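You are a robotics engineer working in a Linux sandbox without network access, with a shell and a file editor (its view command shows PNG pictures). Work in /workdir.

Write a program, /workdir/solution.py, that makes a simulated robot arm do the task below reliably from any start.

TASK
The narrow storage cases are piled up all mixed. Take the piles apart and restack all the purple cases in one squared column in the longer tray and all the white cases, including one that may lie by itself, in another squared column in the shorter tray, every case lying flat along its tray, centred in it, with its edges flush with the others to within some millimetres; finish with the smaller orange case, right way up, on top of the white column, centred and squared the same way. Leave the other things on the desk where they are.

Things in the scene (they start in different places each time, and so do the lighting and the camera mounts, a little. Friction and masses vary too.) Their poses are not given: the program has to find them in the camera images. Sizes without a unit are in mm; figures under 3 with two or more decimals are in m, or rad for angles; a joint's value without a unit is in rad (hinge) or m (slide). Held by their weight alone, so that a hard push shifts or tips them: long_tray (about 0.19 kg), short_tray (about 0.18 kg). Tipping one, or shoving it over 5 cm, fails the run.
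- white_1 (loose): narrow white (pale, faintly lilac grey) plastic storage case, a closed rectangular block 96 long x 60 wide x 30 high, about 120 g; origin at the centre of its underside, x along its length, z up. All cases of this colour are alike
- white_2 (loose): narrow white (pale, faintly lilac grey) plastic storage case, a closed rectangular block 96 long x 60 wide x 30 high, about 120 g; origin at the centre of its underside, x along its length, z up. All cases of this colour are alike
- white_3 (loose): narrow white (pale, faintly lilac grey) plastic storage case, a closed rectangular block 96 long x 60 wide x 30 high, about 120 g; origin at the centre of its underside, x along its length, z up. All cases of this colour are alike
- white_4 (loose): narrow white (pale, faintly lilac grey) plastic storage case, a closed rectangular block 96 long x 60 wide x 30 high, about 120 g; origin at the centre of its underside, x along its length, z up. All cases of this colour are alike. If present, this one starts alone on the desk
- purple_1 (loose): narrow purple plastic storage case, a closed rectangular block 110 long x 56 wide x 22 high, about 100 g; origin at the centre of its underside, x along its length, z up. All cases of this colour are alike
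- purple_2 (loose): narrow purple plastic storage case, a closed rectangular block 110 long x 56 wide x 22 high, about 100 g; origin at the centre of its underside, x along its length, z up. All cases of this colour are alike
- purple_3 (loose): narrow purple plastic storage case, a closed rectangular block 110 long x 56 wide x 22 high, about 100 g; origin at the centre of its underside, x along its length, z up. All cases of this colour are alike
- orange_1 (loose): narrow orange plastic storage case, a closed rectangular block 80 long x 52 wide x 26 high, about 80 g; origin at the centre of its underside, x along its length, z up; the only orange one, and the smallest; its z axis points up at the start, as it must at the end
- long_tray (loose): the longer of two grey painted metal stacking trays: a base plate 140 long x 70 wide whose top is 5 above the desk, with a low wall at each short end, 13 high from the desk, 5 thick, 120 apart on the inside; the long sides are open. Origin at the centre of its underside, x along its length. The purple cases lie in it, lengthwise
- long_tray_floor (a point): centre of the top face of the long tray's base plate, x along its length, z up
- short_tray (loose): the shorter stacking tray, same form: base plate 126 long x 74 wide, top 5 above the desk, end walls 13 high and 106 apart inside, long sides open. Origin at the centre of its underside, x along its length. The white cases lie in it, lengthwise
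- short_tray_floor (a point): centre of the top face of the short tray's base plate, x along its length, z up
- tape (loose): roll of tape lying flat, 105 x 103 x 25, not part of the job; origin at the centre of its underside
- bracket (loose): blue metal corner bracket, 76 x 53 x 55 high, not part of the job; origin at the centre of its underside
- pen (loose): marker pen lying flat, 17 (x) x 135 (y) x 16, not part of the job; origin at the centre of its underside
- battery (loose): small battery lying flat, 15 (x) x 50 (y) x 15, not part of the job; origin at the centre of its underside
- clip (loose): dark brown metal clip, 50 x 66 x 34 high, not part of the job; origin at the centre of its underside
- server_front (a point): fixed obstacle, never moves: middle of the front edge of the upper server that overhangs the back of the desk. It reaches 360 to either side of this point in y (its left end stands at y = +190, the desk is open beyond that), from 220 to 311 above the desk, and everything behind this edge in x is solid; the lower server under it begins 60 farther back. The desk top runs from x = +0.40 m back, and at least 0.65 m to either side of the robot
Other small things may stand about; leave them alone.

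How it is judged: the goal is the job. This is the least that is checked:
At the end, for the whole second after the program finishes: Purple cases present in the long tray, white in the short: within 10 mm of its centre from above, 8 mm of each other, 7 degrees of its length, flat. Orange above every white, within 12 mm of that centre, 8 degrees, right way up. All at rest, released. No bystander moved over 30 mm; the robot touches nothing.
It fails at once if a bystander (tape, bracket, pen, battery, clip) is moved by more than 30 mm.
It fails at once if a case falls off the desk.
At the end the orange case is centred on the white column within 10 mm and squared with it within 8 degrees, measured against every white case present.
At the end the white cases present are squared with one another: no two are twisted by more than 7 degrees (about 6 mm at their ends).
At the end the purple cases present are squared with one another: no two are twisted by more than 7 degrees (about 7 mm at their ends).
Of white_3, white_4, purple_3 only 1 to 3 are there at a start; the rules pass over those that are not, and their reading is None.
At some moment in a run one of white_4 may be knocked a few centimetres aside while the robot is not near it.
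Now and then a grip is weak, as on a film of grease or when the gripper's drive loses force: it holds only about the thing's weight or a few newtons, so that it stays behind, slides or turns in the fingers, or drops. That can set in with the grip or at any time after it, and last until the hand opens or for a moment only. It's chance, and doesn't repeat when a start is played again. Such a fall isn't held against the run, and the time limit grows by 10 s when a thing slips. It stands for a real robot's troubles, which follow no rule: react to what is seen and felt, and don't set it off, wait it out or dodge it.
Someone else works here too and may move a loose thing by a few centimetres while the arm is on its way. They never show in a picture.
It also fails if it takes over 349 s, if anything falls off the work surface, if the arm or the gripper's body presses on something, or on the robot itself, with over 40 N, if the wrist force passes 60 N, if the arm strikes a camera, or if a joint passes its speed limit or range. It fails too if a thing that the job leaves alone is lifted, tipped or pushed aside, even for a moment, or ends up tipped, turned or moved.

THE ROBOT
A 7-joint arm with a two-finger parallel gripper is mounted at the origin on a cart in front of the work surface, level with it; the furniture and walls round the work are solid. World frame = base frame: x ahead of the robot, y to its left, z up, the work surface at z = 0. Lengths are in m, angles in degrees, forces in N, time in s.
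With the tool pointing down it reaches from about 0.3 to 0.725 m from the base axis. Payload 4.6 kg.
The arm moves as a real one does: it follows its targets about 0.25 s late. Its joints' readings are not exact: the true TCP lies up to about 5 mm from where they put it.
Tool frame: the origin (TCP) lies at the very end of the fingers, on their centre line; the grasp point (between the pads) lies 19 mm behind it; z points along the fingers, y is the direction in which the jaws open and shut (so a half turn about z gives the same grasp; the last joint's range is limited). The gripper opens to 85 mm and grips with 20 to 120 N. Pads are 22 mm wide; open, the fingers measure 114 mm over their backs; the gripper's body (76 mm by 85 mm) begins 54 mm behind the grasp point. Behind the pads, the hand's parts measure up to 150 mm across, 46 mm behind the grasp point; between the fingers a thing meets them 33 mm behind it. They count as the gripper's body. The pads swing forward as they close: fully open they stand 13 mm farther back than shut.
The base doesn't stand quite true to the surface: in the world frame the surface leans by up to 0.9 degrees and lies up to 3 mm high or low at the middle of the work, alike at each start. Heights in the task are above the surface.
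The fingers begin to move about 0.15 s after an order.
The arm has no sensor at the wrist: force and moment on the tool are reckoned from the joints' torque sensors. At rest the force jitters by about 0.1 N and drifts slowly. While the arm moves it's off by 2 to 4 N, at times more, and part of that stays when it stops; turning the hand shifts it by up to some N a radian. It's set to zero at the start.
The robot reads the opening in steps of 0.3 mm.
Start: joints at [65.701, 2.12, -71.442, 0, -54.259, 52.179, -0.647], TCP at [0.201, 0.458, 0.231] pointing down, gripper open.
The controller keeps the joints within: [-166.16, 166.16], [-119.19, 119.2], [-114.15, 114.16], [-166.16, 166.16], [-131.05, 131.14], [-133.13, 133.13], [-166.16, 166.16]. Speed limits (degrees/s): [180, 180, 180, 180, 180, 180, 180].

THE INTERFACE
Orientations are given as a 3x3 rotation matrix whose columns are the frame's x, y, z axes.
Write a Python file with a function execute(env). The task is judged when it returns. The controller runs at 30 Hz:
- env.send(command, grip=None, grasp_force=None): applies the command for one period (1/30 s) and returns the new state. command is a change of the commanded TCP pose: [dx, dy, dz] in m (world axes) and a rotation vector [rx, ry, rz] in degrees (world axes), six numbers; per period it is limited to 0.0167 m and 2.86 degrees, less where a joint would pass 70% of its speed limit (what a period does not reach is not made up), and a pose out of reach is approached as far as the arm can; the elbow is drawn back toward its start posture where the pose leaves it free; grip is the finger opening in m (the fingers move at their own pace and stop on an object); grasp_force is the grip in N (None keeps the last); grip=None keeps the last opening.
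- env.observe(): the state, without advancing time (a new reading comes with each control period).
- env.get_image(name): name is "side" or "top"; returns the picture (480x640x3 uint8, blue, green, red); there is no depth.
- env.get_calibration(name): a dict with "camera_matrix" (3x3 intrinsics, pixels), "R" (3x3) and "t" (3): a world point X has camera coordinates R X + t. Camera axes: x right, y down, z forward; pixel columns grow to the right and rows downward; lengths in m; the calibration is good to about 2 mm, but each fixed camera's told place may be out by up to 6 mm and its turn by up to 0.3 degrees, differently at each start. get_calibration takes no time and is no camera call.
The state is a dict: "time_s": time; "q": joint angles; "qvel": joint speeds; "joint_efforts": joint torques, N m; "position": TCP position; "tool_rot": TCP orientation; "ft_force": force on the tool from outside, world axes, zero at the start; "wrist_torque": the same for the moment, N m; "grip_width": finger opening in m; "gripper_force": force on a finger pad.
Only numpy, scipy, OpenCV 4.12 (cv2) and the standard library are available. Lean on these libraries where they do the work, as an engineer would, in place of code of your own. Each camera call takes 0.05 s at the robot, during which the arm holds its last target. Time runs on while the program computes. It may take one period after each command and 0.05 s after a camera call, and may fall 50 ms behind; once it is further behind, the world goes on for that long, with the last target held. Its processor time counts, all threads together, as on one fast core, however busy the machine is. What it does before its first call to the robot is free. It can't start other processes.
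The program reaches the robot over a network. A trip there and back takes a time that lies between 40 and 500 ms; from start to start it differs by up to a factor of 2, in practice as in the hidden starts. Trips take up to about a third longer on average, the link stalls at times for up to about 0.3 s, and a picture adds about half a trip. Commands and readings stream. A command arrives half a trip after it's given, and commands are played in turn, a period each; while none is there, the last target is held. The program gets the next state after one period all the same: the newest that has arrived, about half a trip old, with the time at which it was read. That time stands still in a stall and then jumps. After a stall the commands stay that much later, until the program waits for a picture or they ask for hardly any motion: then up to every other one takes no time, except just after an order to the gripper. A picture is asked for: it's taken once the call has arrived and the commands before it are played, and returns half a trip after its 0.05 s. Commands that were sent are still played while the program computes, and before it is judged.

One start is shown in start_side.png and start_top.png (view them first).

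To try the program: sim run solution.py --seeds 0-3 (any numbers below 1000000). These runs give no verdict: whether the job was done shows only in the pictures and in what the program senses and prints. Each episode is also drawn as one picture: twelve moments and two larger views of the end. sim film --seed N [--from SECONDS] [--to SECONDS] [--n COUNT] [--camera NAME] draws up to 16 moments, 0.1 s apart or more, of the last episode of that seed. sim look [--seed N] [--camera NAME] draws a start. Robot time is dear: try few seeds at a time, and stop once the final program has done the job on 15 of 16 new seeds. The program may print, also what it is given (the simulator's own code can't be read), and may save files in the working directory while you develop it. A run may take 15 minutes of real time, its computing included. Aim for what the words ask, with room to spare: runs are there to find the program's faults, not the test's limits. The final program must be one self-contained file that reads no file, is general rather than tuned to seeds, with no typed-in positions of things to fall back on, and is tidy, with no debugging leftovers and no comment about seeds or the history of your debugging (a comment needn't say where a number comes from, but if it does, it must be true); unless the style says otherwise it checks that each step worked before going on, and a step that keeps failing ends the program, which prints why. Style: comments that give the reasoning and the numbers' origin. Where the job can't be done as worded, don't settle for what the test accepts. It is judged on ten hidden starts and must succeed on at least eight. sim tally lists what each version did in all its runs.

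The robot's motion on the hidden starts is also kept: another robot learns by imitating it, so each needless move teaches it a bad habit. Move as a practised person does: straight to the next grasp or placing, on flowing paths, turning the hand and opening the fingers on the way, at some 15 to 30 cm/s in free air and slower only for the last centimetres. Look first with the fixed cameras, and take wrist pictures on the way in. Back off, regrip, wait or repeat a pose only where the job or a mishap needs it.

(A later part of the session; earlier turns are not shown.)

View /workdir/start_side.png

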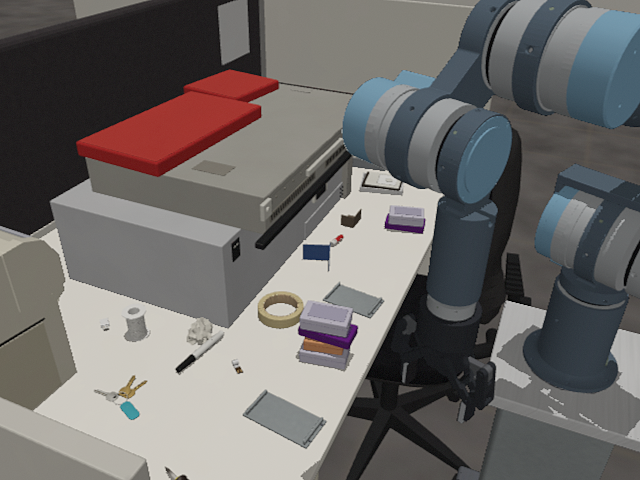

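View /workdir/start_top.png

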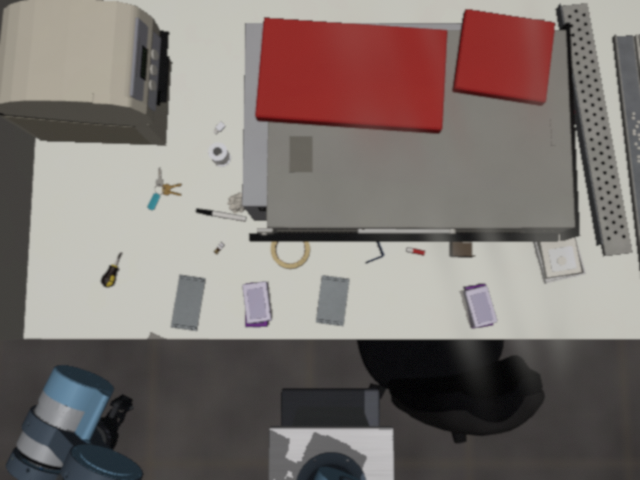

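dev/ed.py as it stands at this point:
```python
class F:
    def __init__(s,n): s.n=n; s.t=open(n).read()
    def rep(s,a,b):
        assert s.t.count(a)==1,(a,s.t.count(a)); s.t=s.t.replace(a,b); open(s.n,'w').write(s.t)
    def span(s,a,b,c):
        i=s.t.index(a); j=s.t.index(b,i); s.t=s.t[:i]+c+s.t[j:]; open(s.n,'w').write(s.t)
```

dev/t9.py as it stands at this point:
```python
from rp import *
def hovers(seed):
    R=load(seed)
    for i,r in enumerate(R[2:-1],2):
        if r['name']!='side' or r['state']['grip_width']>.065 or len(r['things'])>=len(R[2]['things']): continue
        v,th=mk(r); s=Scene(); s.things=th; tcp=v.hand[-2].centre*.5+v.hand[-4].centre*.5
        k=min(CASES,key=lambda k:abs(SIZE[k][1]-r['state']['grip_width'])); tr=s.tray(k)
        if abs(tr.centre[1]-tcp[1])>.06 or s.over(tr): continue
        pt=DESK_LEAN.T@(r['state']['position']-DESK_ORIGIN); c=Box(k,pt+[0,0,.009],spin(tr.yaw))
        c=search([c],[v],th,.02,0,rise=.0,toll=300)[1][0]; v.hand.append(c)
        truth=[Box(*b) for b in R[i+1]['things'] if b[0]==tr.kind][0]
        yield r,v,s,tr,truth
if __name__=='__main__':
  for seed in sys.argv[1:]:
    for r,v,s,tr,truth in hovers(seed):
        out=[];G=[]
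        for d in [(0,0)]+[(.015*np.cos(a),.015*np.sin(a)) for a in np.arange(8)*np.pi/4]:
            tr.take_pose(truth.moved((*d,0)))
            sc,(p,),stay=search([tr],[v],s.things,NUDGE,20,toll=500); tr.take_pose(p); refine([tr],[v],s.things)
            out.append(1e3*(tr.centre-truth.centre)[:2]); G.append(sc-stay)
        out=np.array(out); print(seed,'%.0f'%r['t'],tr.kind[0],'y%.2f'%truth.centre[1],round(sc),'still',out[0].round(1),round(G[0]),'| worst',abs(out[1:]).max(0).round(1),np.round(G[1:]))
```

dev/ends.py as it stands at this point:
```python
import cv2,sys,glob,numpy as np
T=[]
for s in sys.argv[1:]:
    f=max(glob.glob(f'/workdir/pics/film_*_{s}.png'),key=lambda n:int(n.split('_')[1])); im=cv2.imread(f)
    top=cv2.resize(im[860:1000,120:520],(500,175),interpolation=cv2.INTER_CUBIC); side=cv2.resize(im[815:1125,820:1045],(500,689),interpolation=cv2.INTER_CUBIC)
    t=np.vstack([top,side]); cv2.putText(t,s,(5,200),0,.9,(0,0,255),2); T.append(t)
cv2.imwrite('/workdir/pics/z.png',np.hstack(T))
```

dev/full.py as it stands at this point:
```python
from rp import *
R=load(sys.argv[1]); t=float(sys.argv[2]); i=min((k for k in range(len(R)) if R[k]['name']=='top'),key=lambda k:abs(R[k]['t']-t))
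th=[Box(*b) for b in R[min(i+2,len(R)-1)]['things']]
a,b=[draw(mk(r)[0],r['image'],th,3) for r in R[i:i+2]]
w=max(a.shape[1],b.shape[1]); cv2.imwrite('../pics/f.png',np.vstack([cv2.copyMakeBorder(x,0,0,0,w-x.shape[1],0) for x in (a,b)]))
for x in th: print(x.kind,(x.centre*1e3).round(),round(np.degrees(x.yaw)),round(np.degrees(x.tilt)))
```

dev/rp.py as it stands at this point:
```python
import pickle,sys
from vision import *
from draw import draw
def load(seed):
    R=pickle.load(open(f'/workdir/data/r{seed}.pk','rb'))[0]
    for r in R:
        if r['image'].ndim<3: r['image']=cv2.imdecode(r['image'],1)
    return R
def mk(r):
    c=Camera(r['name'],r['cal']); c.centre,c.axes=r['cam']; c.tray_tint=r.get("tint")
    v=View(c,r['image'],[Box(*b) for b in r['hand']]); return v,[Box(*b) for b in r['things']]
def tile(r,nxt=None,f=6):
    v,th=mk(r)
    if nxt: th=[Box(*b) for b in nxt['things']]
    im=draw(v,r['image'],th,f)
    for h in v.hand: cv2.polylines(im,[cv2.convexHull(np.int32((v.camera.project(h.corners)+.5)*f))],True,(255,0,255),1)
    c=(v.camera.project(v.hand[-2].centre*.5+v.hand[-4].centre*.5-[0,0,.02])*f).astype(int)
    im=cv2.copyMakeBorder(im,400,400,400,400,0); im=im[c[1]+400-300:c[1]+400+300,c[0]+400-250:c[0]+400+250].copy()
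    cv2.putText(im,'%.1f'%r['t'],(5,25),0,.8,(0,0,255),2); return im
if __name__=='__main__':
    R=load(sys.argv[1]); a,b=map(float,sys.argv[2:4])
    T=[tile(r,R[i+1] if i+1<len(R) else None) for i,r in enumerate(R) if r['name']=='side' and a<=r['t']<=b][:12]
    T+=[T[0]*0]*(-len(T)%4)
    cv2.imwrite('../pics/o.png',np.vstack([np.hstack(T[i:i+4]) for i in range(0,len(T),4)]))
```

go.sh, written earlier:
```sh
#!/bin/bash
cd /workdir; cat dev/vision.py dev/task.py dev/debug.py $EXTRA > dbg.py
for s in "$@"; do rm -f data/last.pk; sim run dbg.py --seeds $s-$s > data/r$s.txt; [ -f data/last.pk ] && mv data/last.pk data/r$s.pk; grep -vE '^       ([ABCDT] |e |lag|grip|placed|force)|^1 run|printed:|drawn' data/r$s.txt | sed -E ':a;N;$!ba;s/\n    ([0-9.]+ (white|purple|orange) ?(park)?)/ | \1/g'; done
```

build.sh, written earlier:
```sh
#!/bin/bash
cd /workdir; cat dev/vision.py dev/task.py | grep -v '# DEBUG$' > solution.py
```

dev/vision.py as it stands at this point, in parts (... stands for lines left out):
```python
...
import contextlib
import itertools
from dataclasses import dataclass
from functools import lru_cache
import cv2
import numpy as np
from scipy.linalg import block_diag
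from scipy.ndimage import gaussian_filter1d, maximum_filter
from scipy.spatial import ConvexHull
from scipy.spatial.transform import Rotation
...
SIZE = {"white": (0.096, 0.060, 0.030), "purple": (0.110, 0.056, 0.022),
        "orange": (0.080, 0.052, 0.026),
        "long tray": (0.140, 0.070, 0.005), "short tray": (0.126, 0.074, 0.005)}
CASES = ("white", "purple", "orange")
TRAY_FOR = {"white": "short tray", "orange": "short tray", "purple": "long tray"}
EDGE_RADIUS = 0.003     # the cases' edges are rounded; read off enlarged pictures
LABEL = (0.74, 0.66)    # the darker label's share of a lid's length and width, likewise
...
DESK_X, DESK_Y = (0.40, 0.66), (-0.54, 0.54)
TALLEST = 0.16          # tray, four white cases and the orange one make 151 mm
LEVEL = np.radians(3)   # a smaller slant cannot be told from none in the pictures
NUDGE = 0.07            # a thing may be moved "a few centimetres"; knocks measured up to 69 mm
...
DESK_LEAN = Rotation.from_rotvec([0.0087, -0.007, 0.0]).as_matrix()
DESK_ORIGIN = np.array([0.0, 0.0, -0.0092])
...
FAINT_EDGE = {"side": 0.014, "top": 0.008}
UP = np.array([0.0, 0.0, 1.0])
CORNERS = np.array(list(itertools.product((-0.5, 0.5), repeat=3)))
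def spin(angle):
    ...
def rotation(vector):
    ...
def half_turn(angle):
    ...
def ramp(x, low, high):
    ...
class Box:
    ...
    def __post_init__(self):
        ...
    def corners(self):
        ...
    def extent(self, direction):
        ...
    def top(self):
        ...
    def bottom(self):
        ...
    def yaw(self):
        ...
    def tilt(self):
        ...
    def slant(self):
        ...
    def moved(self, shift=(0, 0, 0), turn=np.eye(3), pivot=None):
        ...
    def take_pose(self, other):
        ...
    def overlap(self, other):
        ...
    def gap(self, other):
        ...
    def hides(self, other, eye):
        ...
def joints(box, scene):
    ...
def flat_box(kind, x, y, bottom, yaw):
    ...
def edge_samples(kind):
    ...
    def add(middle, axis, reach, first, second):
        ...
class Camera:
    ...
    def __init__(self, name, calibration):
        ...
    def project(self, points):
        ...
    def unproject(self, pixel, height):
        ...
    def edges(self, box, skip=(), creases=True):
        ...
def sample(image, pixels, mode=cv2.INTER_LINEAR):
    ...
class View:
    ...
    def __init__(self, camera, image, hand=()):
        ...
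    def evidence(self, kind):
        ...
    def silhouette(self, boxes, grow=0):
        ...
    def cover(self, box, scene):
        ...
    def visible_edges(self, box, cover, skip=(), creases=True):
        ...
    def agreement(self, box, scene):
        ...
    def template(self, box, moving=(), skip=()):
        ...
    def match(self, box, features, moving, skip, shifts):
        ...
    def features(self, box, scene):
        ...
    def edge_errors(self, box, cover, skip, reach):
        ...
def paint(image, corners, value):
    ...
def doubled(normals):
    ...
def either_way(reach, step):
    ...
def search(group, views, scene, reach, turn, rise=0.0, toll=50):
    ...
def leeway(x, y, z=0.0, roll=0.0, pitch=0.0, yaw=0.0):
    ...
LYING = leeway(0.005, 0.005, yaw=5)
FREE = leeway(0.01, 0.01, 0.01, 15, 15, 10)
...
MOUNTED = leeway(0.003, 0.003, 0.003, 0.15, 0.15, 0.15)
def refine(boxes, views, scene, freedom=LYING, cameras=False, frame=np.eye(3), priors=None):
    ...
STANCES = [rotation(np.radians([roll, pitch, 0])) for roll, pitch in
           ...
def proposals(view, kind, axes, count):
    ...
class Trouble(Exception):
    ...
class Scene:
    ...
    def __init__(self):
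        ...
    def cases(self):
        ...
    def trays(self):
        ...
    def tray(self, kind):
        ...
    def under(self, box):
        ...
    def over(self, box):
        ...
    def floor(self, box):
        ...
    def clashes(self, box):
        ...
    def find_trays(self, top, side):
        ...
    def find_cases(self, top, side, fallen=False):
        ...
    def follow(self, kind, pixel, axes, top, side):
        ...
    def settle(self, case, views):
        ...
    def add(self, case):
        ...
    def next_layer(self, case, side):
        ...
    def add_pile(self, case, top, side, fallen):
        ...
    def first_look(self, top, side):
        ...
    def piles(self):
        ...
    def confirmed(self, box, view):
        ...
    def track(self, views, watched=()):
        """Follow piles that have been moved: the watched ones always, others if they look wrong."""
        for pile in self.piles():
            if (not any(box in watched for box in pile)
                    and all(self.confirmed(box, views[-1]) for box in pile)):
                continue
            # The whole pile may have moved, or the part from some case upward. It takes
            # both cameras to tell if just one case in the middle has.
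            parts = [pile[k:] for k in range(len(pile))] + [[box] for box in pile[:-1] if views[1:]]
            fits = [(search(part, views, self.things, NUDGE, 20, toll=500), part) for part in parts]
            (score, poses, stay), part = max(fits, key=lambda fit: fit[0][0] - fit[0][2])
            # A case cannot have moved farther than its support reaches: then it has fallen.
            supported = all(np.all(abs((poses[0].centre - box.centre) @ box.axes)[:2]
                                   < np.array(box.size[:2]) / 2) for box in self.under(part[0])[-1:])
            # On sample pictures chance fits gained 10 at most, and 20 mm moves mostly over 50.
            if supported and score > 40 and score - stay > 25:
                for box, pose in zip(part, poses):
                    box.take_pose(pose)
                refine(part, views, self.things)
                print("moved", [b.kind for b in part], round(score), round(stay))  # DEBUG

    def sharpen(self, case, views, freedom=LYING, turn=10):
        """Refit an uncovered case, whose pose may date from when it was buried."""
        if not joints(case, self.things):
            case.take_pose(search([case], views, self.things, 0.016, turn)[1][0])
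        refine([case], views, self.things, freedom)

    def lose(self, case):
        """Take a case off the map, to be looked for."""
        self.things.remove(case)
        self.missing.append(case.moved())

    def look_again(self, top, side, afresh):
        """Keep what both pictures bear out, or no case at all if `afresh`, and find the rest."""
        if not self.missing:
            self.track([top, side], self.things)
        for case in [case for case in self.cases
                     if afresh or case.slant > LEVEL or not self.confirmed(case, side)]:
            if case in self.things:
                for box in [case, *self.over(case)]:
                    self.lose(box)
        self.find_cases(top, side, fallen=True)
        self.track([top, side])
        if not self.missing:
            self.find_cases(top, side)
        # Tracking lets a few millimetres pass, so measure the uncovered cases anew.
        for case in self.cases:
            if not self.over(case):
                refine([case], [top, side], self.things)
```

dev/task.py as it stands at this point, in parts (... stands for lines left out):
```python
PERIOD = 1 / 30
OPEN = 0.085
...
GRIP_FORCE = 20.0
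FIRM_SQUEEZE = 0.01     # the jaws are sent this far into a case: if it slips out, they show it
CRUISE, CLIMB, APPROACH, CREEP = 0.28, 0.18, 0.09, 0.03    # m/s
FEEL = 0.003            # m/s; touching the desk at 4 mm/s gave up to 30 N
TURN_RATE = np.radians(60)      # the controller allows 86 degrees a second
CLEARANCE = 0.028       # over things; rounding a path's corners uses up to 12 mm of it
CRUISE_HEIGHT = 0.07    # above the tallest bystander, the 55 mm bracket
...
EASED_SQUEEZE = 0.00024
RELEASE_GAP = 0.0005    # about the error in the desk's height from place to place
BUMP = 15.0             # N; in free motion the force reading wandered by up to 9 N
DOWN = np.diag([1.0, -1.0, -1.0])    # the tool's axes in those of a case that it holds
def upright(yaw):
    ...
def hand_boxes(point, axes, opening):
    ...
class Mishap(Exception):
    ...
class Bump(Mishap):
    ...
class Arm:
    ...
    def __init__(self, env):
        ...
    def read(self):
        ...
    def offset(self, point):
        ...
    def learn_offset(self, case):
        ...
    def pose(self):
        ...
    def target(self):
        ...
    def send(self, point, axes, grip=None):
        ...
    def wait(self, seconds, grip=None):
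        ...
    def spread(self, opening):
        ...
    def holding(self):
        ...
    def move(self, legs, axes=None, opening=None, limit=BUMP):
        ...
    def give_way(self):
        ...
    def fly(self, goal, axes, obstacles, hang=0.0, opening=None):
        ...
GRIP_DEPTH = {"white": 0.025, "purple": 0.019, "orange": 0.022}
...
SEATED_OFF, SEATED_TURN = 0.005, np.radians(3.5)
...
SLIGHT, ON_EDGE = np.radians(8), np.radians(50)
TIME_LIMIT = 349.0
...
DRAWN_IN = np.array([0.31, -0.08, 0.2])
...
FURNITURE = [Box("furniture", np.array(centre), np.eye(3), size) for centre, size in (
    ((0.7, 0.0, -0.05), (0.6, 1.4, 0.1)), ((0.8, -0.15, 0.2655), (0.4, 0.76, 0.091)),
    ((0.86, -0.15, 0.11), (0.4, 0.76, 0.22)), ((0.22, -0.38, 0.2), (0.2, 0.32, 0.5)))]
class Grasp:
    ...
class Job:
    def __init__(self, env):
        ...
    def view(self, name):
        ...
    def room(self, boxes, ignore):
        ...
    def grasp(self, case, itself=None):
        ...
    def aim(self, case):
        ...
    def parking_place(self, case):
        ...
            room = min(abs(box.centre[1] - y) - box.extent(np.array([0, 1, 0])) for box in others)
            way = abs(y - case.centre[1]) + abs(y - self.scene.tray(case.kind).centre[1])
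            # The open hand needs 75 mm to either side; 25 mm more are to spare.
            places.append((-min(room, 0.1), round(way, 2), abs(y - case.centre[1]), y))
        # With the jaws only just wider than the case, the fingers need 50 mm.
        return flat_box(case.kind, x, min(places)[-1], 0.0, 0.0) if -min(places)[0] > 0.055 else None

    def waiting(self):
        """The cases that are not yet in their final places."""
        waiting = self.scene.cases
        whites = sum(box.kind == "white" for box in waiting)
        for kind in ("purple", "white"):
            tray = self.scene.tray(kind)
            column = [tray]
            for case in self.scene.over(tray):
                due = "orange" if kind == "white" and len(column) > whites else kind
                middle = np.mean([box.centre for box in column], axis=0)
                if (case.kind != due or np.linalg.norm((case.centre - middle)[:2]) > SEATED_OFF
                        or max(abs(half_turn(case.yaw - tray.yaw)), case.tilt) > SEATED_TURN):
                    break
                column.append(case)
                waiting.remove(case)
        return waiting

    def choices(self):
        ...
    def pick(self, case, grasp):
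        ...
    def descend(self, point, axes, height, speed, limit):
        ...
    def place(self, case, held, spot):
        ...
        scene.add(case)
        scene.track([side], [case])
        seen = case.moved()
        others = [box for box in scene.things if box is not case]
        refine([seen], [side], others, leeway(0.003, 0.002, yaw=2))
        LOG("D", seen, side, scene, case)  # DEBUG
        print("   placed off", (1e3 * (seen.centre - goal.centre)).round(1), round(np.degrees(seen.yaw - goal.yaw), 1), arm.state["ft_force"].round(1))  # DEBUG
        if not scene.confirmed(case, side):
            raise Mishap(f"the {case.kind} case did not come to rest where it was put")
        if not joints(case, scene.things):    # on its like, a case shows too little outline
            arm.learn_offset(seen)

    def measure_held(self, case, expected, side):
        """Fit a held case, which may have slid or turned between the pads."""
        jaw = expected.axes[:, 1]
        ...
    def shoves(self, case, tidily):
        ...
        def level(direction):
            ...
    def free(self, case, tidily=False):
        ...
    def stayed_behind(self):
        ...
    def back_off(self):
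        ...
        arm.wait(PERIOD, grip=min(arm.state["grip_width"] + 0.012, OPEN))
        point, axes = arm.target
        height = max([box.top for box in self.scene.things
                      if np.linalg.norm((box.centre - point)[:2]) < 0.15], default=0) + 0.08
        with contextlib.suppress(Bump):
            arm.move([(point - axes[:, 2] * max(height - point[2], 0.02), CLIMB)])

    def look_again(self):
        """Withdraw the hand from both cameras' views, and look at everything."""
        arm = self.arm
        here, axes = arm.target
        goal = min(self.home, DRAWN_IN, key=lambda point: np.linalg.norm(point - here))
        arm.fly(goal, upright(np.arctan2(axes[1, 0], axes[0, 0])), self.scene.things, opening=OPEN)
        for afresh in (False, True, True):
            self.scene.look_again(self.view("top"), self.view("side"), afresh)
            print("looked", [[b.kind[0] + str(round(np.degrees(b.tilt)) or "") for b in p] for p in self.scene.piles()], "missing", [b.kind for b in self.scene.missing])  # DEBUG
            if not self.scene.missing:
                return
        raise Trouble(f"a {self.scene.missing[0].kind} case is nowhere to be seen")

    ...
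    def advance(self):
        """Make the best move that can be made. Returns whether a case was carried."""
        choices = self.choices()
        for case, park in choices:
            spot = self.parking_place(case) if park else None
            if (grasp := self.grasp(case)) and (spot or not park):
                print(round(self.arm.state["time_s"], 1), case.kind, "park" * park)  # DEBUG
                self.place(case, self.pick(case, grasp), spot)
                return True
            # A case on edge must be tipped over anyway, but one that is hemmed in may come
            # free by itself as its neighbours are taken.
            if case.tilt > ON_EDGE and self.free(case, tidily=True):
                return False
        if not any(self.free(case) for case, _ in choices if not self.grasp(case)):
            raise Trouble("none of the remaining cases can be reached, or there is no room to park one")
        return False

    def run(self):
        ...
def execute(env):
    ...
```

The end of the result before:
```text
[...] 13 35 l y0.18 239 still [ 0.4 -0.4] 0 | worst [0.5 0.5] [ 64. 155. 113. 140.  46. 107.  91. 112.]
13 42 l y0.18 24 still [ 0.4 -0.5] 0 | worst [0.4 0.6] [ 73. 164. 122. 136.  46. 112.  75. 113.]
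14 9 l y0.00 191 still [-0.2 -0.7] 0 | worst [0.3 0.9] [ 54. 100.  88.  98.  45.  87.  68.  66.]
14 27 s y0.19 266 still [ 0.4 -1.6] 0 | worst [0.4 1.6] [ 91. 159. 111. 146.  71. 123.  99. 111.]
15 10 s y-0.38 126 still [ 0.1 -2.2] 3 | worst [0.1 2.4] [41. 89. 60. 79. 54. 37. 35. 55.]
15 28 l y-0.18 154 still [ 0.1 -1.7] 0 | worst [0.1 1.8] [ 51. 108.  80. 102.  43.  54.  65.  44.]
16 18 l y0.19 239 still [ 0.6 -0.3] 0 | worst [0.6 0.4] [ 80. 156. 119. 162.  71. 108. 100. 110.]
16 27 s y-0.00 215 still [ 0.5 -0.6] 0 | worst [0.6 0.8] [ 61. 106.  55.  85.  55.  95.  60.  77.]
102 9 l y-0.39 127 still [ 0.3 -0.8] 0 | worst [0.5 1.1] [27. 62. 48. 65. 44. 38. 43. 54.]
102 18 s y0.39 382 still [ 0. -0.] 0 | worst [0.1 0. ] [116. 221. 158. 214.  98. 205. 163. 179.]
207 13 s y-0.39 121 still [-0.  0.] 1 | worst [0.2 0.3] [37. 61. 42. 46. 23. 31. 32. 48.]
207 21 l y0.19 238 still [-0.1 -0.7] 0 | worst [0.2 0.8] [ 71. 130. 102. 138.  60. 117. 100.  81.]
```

```bash
cd /workdir/dev; python - <<'E'
from ed import F
v=F('vision.py'); t=F('task.py')
v.span("            # On sample pictures chance fits gained","                for box, pose in zip(part, poses):","""            # On sample pictures, chance fits of cases gained up to about 25, and 20 mm moves
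            # mostly over 50. A bare tray gained 3 at most by chance, but as little as 22 for
            # a 15 mm move along its length, which leaves its long edges where they were.
            bare = len(pile) == 1 and pile[0].kind not in CASES
            if supported and score > 40 and score - stay > (4 if bare else 25):
""")
v.span("    def lose(self, case):","    def look_again(",'''    def lose(self, case):
        """Take a case off the map, with whatever lies on it, to be looked for."""
        for box in [case, *self.over(case)]:
            self.things.remove(box)
            self.missing.append(box.moved())

''')
v.rep("""                for box in [case, *self.over(case)]:
                    self.lose(box)
""","""                self.lose(case)
""")
t.rep("""        if not scene.confirmed(case, side):
            raise Mishap(f"the {case.kind} case did not come""","""        # From the side, a case resting too high looks shifted; both cameras must settle that.
        if not scene.confirmed(case, side) or not spot and case in self.waiting():
            raise Mishap(f"the {case.kind} case did not come""")
t.rep("""                self.place(case, self.pick(case, grasp), spot)
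""","""                try:
                    held = self.pick(case, grasp)
                except Mishap:
                    self.scene.lose(case)    # the fingers may have pushed it or tipped it over
                    raise
                self.place(case, held, spot)
""")
E
grep -n "lose(" task.py vision.py; grep -n "def waiting" -A18 task.py
```

```text
task.py:408:        scene.lose(case)
task.py:553:        self.scene.lose(case)
task.py:606:                    self.scene.lose(case)    # the fingers may have pushed it or tipped it over
vision.py:731:    def lose(self, case):
vision.py:744:                self.lose(case)
298:    def waiting(self):
299-        """The cases that are not yet in their final places."""
300-        waiting = self.scene.cases
301-        whites = sum(box.kind == "white" for box in waiting)
302-        for kind in ("purple", "white"):
303-            tray = self.scene.tray(kind)
304-            column = [tray]
305-            for case in self.scene.over(tray):
306-                due = "orange" if kind == "white" and len(column) > whites else kind
307-                middle = np.mean([box.centre for box in column], axis=0)
308-                if (case.kind != due or np.linalg.norm((case.centre - middle)[:2]) > SEATED_OFF
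309-                        or max(abs(half_turn(case.yaw - tray.yaw)), case.tilt) > SEATED_TURN):
310-                    break
311-                column.append(case)
312-                waiting.remove(case)
313-        return waiting
314-
315-    def choices(self):
316-        """The moves that would help, best first, as (case, whether it has to be parked)."""
```

```bash
cd /workdir/dev; python - <<'E'
from ed import F
v=F('vision.py')
v.span("            # On sample pictures, chance fits of cases","            if supported and score","""            # On sample pictures, 20 mm moves of cases mostly gained over 50, and chance fits far
            # less. A bare tray under the hand gained 3 at most by chance, but as little as 22 for
            # a 15 mm move along its length, which leaves its long edges where they were.
            bare = pile[-1].kind not in CASES and pile[-1] in watched
""")
E
cat > t10.py <<'E'
from t9 import *
for seed in sys.argv[1:]:
    for r,v,s,tr,truth in hovers(seed):
        out=[]
        for m in (.007,.012,.03):
          e=[]
          for a in np.arange(8)*np.pi/4:
            tr.take_pose(truth.moved((m*np.cos(a),m*np.sin(a),0),spin(.08*np.cos(3*a+1))))
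            keep=[(b,b.moved()) for b in s.things]; s.track([v],[tr]); e.append([1e3*np.linalg.norm(tr.centre-truth.centre),np.degrees(abs(tr.yaw-truth.yaw))])
            for b,k in keep: b.take_pose(k)
          out.append(np.max(e,0).round(1).tolist())
        print(seed,round(r['t']),tr.kind[0],round(truth.centre[1],2),out)
E
python t10.py 9 11 13 15 16 102 207 | grep -v moved
```

```text
9 8 l -0.18 [[7.0, 1.0], [1.5, 0.3], [1.5, 0.3]]
9 17 s -0.39 [[7.0, 1.0], [1.7, 0.5], [1.7, 0.4]]
11 41 l -0.0 [[7.0, 1.0], [1.6, 0.1], [1.5, 0.1]]
11 51 s -0.38 [[7.0, 1.0], [1.1, 0.8], [1.1, 0.8]]
13 18 s -0.22 [[7.0, 1.0], [1.6, 0.4], [1.6, 0.4]]
13 35 l 0.18 [[0.6, 1.1], [0.6, 1.0], [0.6, 1.1]]
13 42 l 0.18 [[7.0, 4.5], [12.0, 4.5], [30.0, 4.5]]
15 10 s -0.38 [[7.0, 1.0], [2.4, 0.2], [2.4, 0.3]]
15 28 l -0.18 [[7.0, 1.0], [1.8, 0.2], [1.8, 0.1]]
16 18 l 0.19 [[0.7, 0.3], [0.7, 0.3], [0.8, 0.3]]
16 27 s -0.0 [[7.0, 1.0], [0.9, 0.7], [1.0, 0.6]]
102 9 l -0.39 [[7.0, 1.1], [1.3, 1.1], [1.3, 1.1]]
102 18 s 0.39 [[0.0, 0.1], [0.2, 0.1], [0.1, 0.1]]
207 13 s -0.39 [[7.0, 1.0], [0.5, 0.5], [0.5, 0.5]]
207 21 l 0.19 [[0.8, 0.5], [0.8, 0.4], [0.8, 0.5]]
```

```bash
cd /workdir; dev/build.sh; python -m pyflakes solution.py; awk 'length>108' solution.py; md5sum solution.py; sim run solution.py --seeds 300-303 | grep -v drawn; python dev/ends.py 300 301 302 303
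```

View /workdir/pics/z.png

```text
fb5171088de05d25e13015b105d40057  solution.py
seed 300: ran (69.98 s, 5.19 s of it while the program computed)
  peaks (forces smoothed over 0.04 s; joint_speed as a share of its limit): {'wrist_N': 24.51, 'joint_speed': 0.24}; upsets: ['short_tray was moved 15 mm at 4.6 s']
  printed:
    Done: both columns stand squared in their trays.
seed 301: stopped at 13.33 s: the force at the wrist passed 60 N (13.33 s, 1.22 s of it while the program computed)
  peaks (forces smoothed over 0.04 s; joint_speed as a share of its limit): {'wrist_N': 60.39, 'joint_speed': 0.22}; upsets: ['short_tray was moved 23 mm at 2.7 s']
seed 302: ran (90.34 s, 5.81 s of it while the program computed)
  peaks (forces smoothed over 0.04 s; joint_speed as a share of its limit): {'wrist_N': 15.64, 'joint_speed': 0.25}; upsets: ['short_tray was moved 35 mm at 14.8 s']
  printed:
    59.1 s: the case slipped out of the fingers; looking again
    Done: both columns stand squared in their trays.
seed 303: ran (65.47 s, 4.12 s of it while the program computed)
  peaks (forces smoothed over 0.04 s; joint_speed as a share of its limit): {'wrist_N': 17.64, 'joint_speed': 0.24}
  printed:
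    Done: both columns stand squared in their trays.
4 run
```

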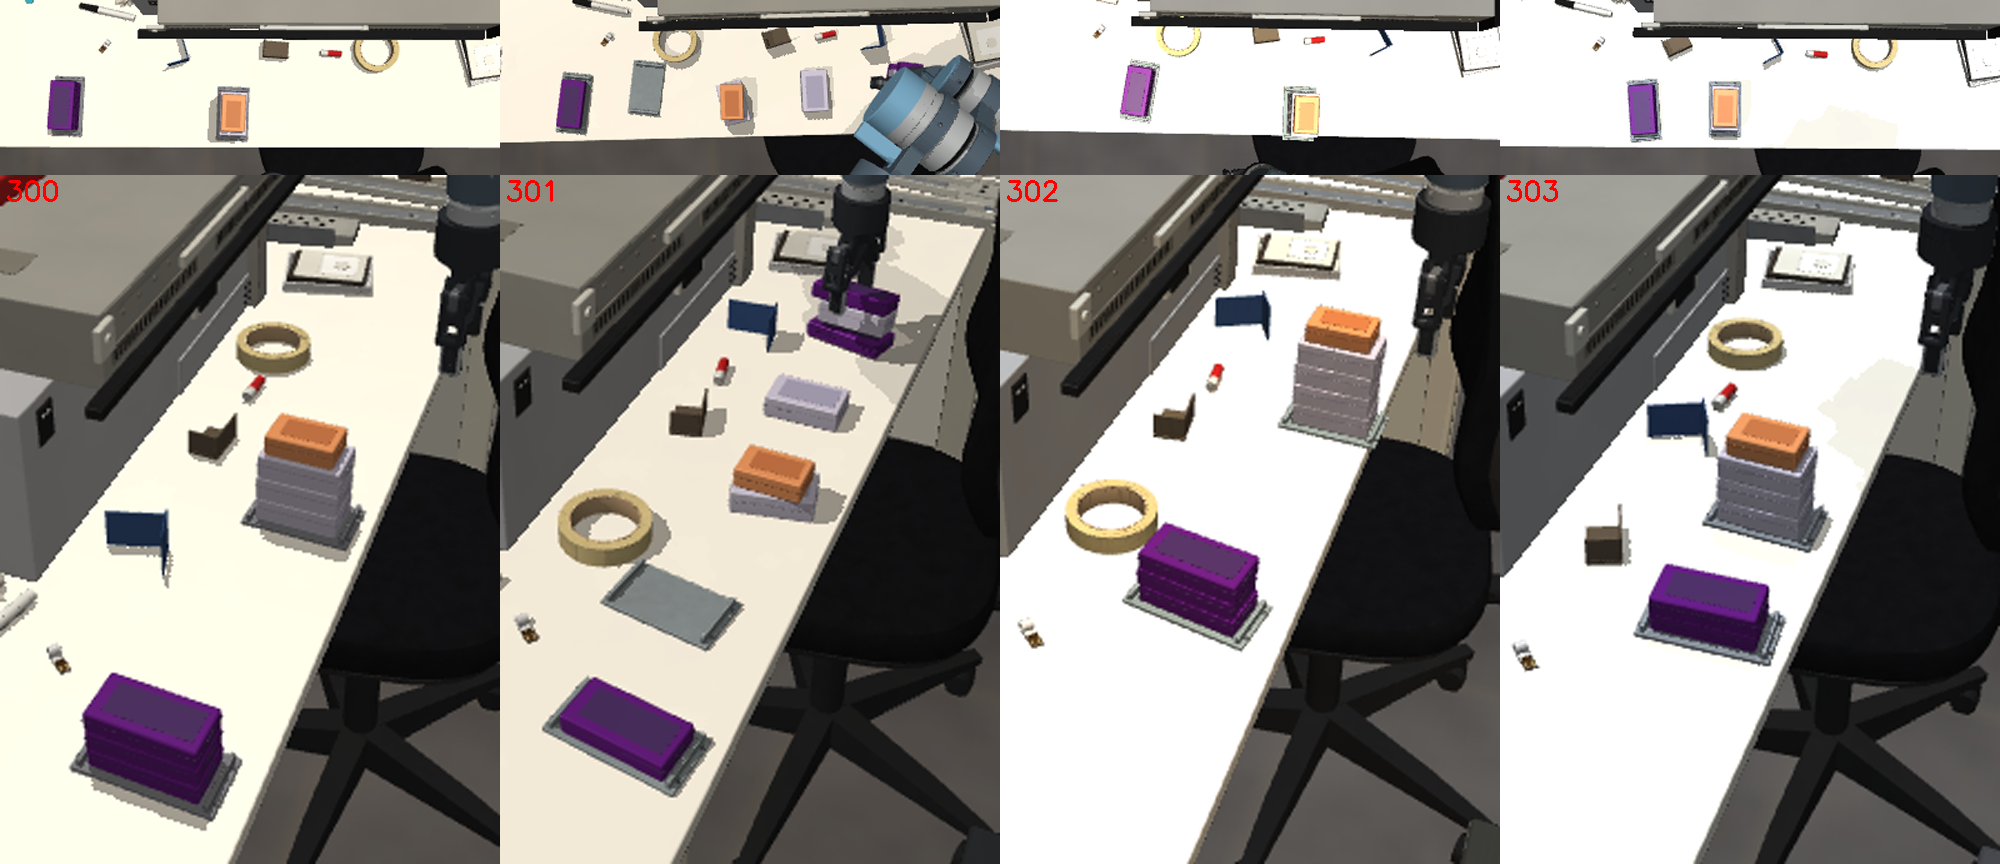

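```bash
cd /workdir/dev; cat short.py; sim film --seed 301 --from 12 --to 13.3 --n 4; cat > s2.py <<'E'
TIME_LIMIT=36.0
E
EXTRA=dev/s2.py ./go.sh 301; cat ../data/r301.txt; python full.py 301 0; python rp.py 301 10 20
```

View /workdir/pics/f.png

View /workdir/pics/o.png

```text
TIME_LIMIT=115
picture: /workdir/dev/pics/part_0_301.png
seed 301: stopped at 19.12 s: the force at the wrist passed 60 N (19.12 s, 1.36 s of it while the program computed)
  peaks (forces smoothed over 0.04 s; joint_speed as a share of its limit): {'wrist_N': 61.37, 'joint_speed': 0.22}; upsets: ['short_tray was moved 23 mm at 2.7 s']
    [['l', 0.37], ['s', 0.19], ['w', 'o', 'p', -0.01], ['w', -0.19], ['p', -0.4]] | 0.4 purple 
    moved ['short tray'] 338 96
    6.6 s: the case slipped out of the fingers; looking again | 7.5 purple 
    10.5 s: the grip feels weak; gripping again | 15.4 purple 
seed 301: stopped at 19.12 s: the force at the wrist passed 60 N (19.12 s, 1.36 s of it while the program computed)
  peaks (forces smoothed over 0.04 s; joint_speed as a share of its limit): {'wrist_N': 61.37, 'joint_speed': 0.22}; upsets: ['short_tray was moved 23 mm at 2.7 s']
  printed:
    [['l', 0.37], ['s', 0.19], ['w', 'o', 'p', -0.01], ['w', -0.19], ['p', -0.4]]
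    0.4 purple 
    moved ['short tray'] 338 96
       A [458.7  -1.7  67. ] 0.0 [0.85 0.89 0.93]
       grasp [-0.  0. -8.] 0.085
       force 23.7 [0.6 2.  3.9]
       B [458.9  -8.6  67. ] -0.1 [0.6  0.87 0.95]
       e -7.1 0.0
    6.6 s: the case slipped out of the fingers; looking again
    7.5 purple 
       A [458.8  -3.5  67. ] -0.1 [0.85 0.89 0.97]
       grasp [ 0. -0. -8.] 0.085
       force 4.5 [-0.1  2.2  1.3]
    10.5 s: the grip feels weak; gripping again
       force 22.9 [0.  2.  2.3]
       B [458.5  -4.   67. ] -0.3 [0.63 0.88 0.95]
       e -7.1 -6.4
       C [464.2 367.2  40.8] -7.2 [0.48 0.9  0.97]
       grip [-0.6  0.  -7.8] [ 0.6  0.  -3.6] 0.8
       eased 9.3
       D [462.  375.3  16. ] -7.9 [0.5  0.92 0.98]
       placed off [-1.3  2.9 -0. ] -0.7 [1.5 2.6 2.1]
       e -4.4 -6.7
    15.4 purple 
seed 301 drawn, picture: /workdir/pics/film_69_301.png
1 run
long tray [463. 372.   2.] -7 0
short tray [475. 188.   3.] -8 0
purple [459.  -1.  67.] 0 0
orange [457.  -3.  43.] 0 0
white [455.  -6.  15.] 12 0
white [ 479. -194.   15.] 1 0
purple [ 479. -397.   11.] -9 0
```

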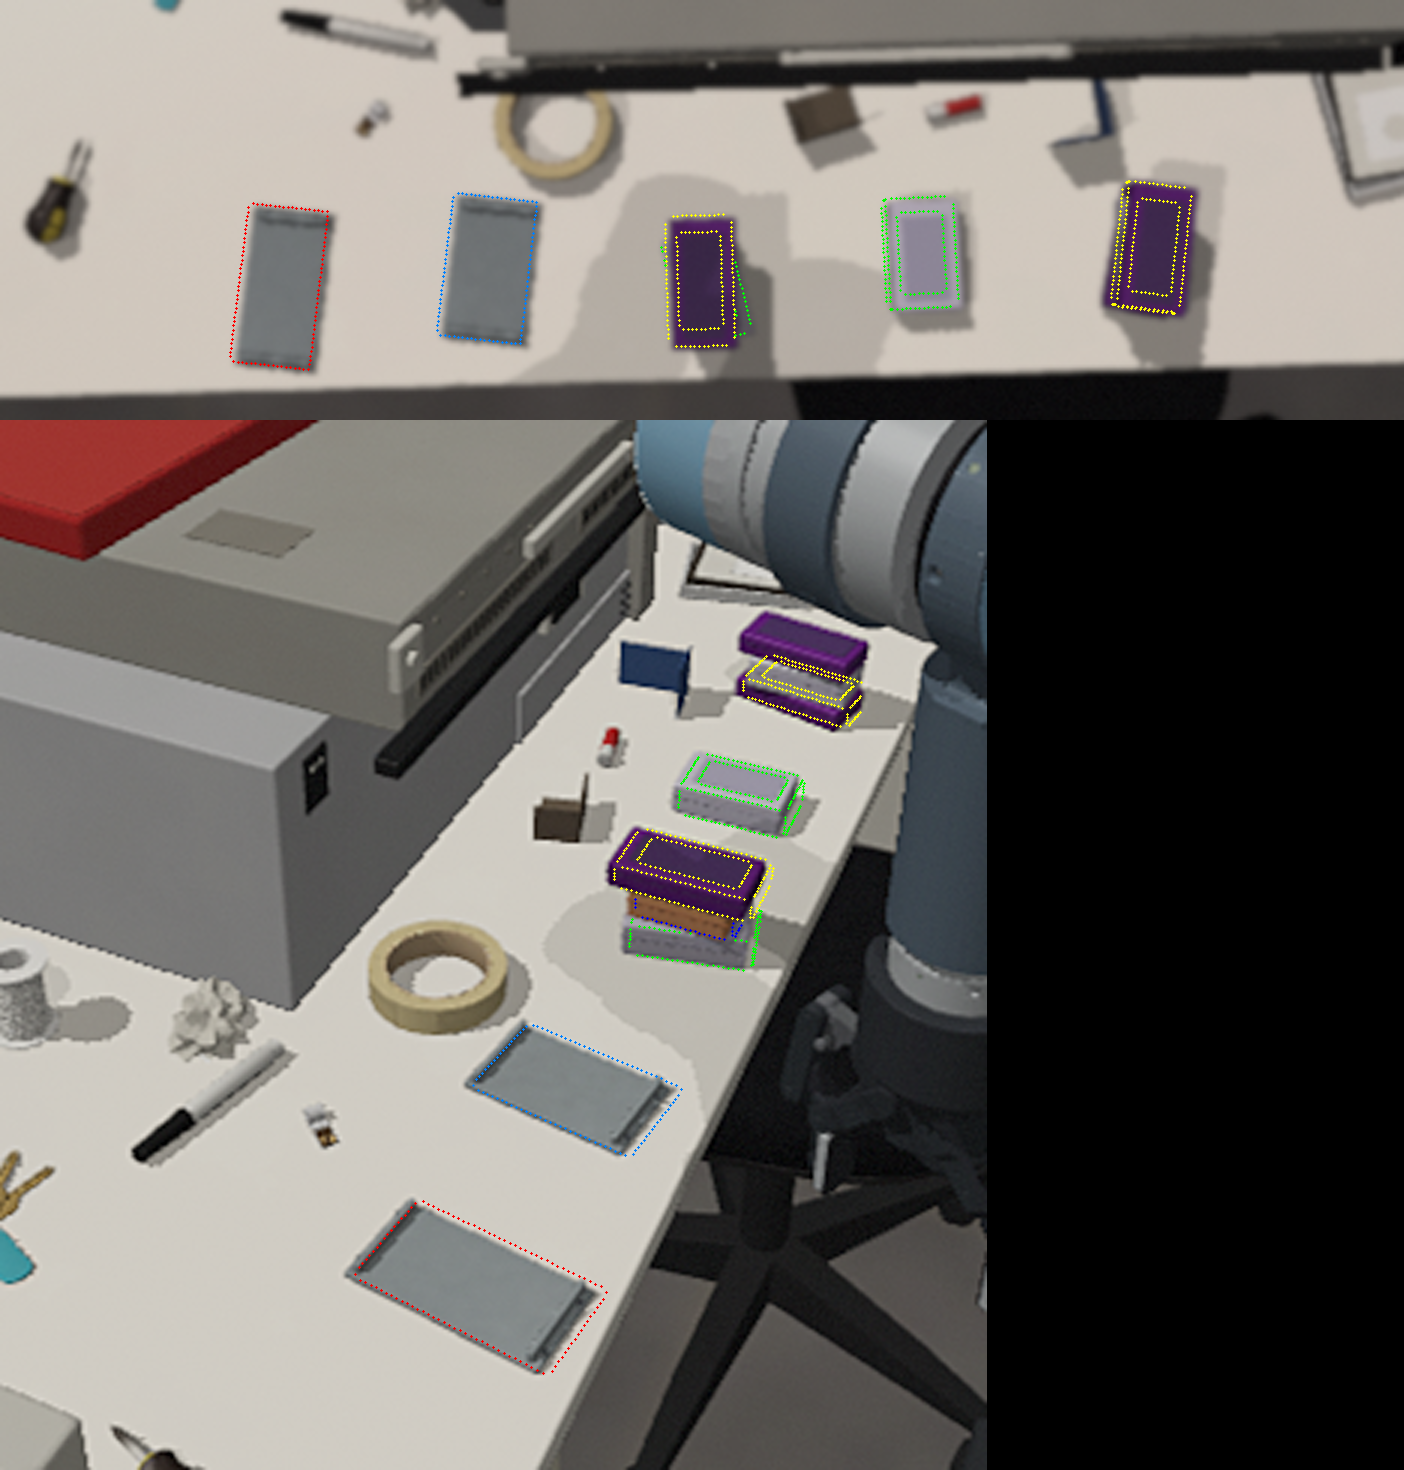

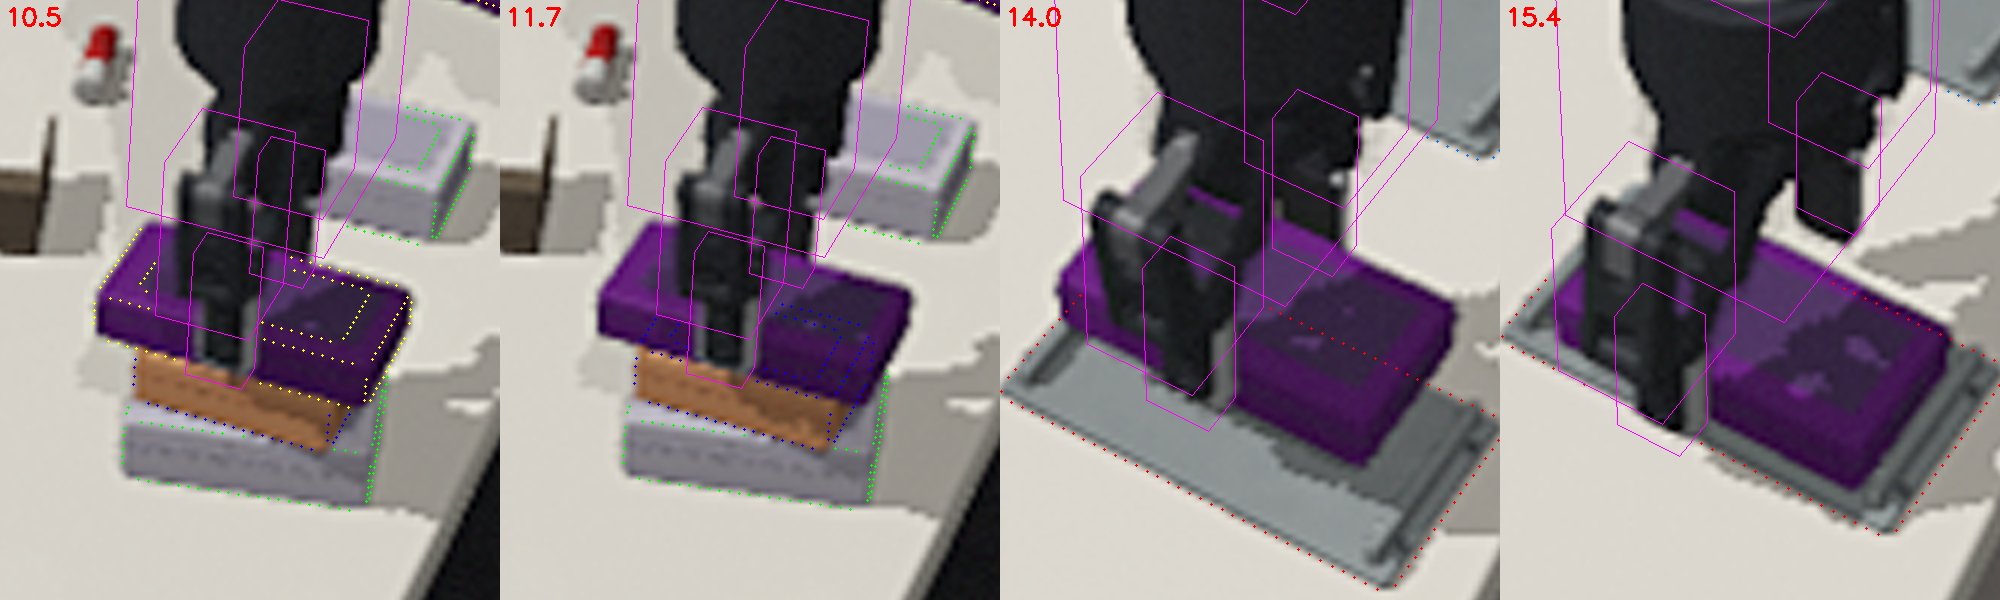

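```bash
cd /workdir/dev; rm -rf pics; cat t1.py; ls ../data | head -60; ls .. ; cat > t11.py <<'E'
from rp import *
import vision
R=load(301)
cams={n:Camera(n,r['cal']) for n,r in zip(('top','side'),R)}
top,side=[View(cams[r['name']],r['image'],[Box(*b) for b in r['hand']]) for r in R[:2]]
s=Scene(); f=Scene.follow
def ff(self,*a):
    for sc,c in f(self,*a):
        if c.centre[1]<-.3: print(round(sc),c.kind,(c.centre*1e3).round(),round(np.degrees(c.yaw)),np.round(side.agreement(c,self.things),2),np.round(top.agreement(c,self.things),2))
        yield sc,c
Scene.follow=ff
ap=Scene.add_pile
def aa(self,c,*a):
    r=ap(self,c,*a); print('add',c.kind,(c.centre*1e3).round(),r); return r
Scene.add_pile=aa
s.first_look(top,side)
for c in cams.values(): print((1e3*(c.centre-c.told.centre)).round(1), np.degrees(Rotation.from_matrix(c.axes@c.told.axes.T).as_rotvec()).round(2))
E
python t11.py
```

```text
import pickle,time,sys
from vision import *
from draw import draw
np.set_printoptions(suppress=True,precision=1,linewidth=200)
O=[];D=[]
for i in range(12):
    d=pickle.load(open(f'../data/s{i}.pk','rb'))
    t=time.process_time()
    top,side=[View(Camera(n,d['c'+n]),d[n][0]) for n in('top','side')]
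    s=Scene(); s.first_look(top,side)
    dc=[np.r_[(c.centre-c.told.centre)*1e3,1e3*Rotation.from_matrix(c.axes@c.told.axes.T).as_rotvec()] for c in (top.camera,side.camera)]; D.append(np.r_[dc[0],dc[1]])
    print('seed',i,round(time.process_time()-t,2),*dc)
    print('   ',[' '.join(b.kind[0] for b in p) for p in s.piles()],np.min([side.agreement(b,s.things) for b in s.cases],0)*100)
    for b in s.things*(len(sys.argv)>1): print('   %-10s'%b.kind,b.centre[:2]*1e3,round(b.bottom*1e3),round(np.degrees(b.yaw),1),'%.2f %.2f %.2f | %.2f %.2f %.2f'%(*side.agreement(b,s.things),*top.agreement(b,s.things)))
    O.append(cv2.copyMakeBorder(draw(side,d['side'][0],s.things,4),0,200,0,200,0)[100:1300,450:1300])
print(np.mean(D,0),np.std(D,0))
cv2.imwrite('../pics/o.png',np.vstack([np.hstack([O[i] for i in r]) for r in((1,5,6),(8,10,11))]))
m.pk
m2.pk
r0.pk
r0.txt
r1.pk
r1.txt
r10.pk
r10.txt
r102.pk
r102.txt
r11.pk
r11.txt
r12.pk
r12.txt
r13.pk
r13.txt
r14.pk
r14.txt
r15.pk
r15.txt
r16.pk
r16.txt
r2.pk
r2.txt
r207.pk
r207.txt
r3.pk
r3.txt
r301.pk
r301.txt
r4.pk
r4.txt
r5.pk
r5.txt
r6.pk
r6.txt
r7.pk
r7.txt
r8.pk
r8.txt
r9.pk
r9.txt
s0.pk
s1.pk
s10.pk
s11.pk
s2.pk
s3.pk
s4.pk
s5.pk
s6.pk
s7.pk
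s8.pk
s9.pk
a.py
data
dbg.py
dev
pics
probe.py
probe2.py
probe3.py
solution.py
start_side.png
start_top.png
v.py
v2.py
v3.py
32 white [ 479. -308.   91.] -10 [0.7  0.39 0.24] [1.   0.04 0.34]
444 purple [ 478. -397.   12.] -8 [0.9  0.55 0.72] [1.   0.99 0.93]
378 purple [ 479. -387.   59.] -8 [0.43 0.59 0.53] [1.   0.96 0.94]
406 purple [ 476. -383.   70.] -8 [0.29 0.88 0.98] [1.   0.97 0.89]
381 purple [ 476. -379.   81.] -8 [0.15 0.93 0.67] [1.   0.96 0.87]
add purple [458.  -2.  67.] True
32 white [ 479. -308.   91.] -10 [0.7  0.39 0.24] [1.   0.04 0.34]
444 purple [ 478. -397.   12.] -8 [0.9  0.55 0.72] [1.   0.99 0.93]
378 purple [ 479. -387.   59.] -8 [0.43 0.59 0.53] [1.   0.96 0.94]
406 purple [ 476. -383.   70.] -8 [0.29 0.88 0.98] [1.   0.97 0.89]
381 purple [ 476. -379.   81.] -8 [0.15 0.93 0.67] [1.   0.96 0.87]
add white [ 479. -194.   15.] True
32 white [ 479. -308.   91.] -10 [0.7  0.39 0.24] [1.   0.04 0.34]
444 purple [ 478. -397.   12.] -8 [0.9  0.55 0.72] [1.   0.99 0.93]
378 purple [ 479. -387.   59.] -8 [0.43 0.59 0.53] [1.   0.96 0.94]
406 purple [ 476. -383.   70.] -8 [0.29 0.88 0.98] [1.   0.97 0.89]
381 purple [ 476. -379.   81.] -8 [0.15 0.93 0.67] [1.   0.96 0.87]
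add purple [ 479. -398.   11.] True
32 white [ 479. -308.   91.] -10 [0.7  0.39 0.24] [1.   0.04 0.34]
[ 0.8 -0.2  1.9] [ 0.16 -0.06 -0.06]
[-1.9 -3.6 -2.5] [-0.05  0.11 -0.08]
```

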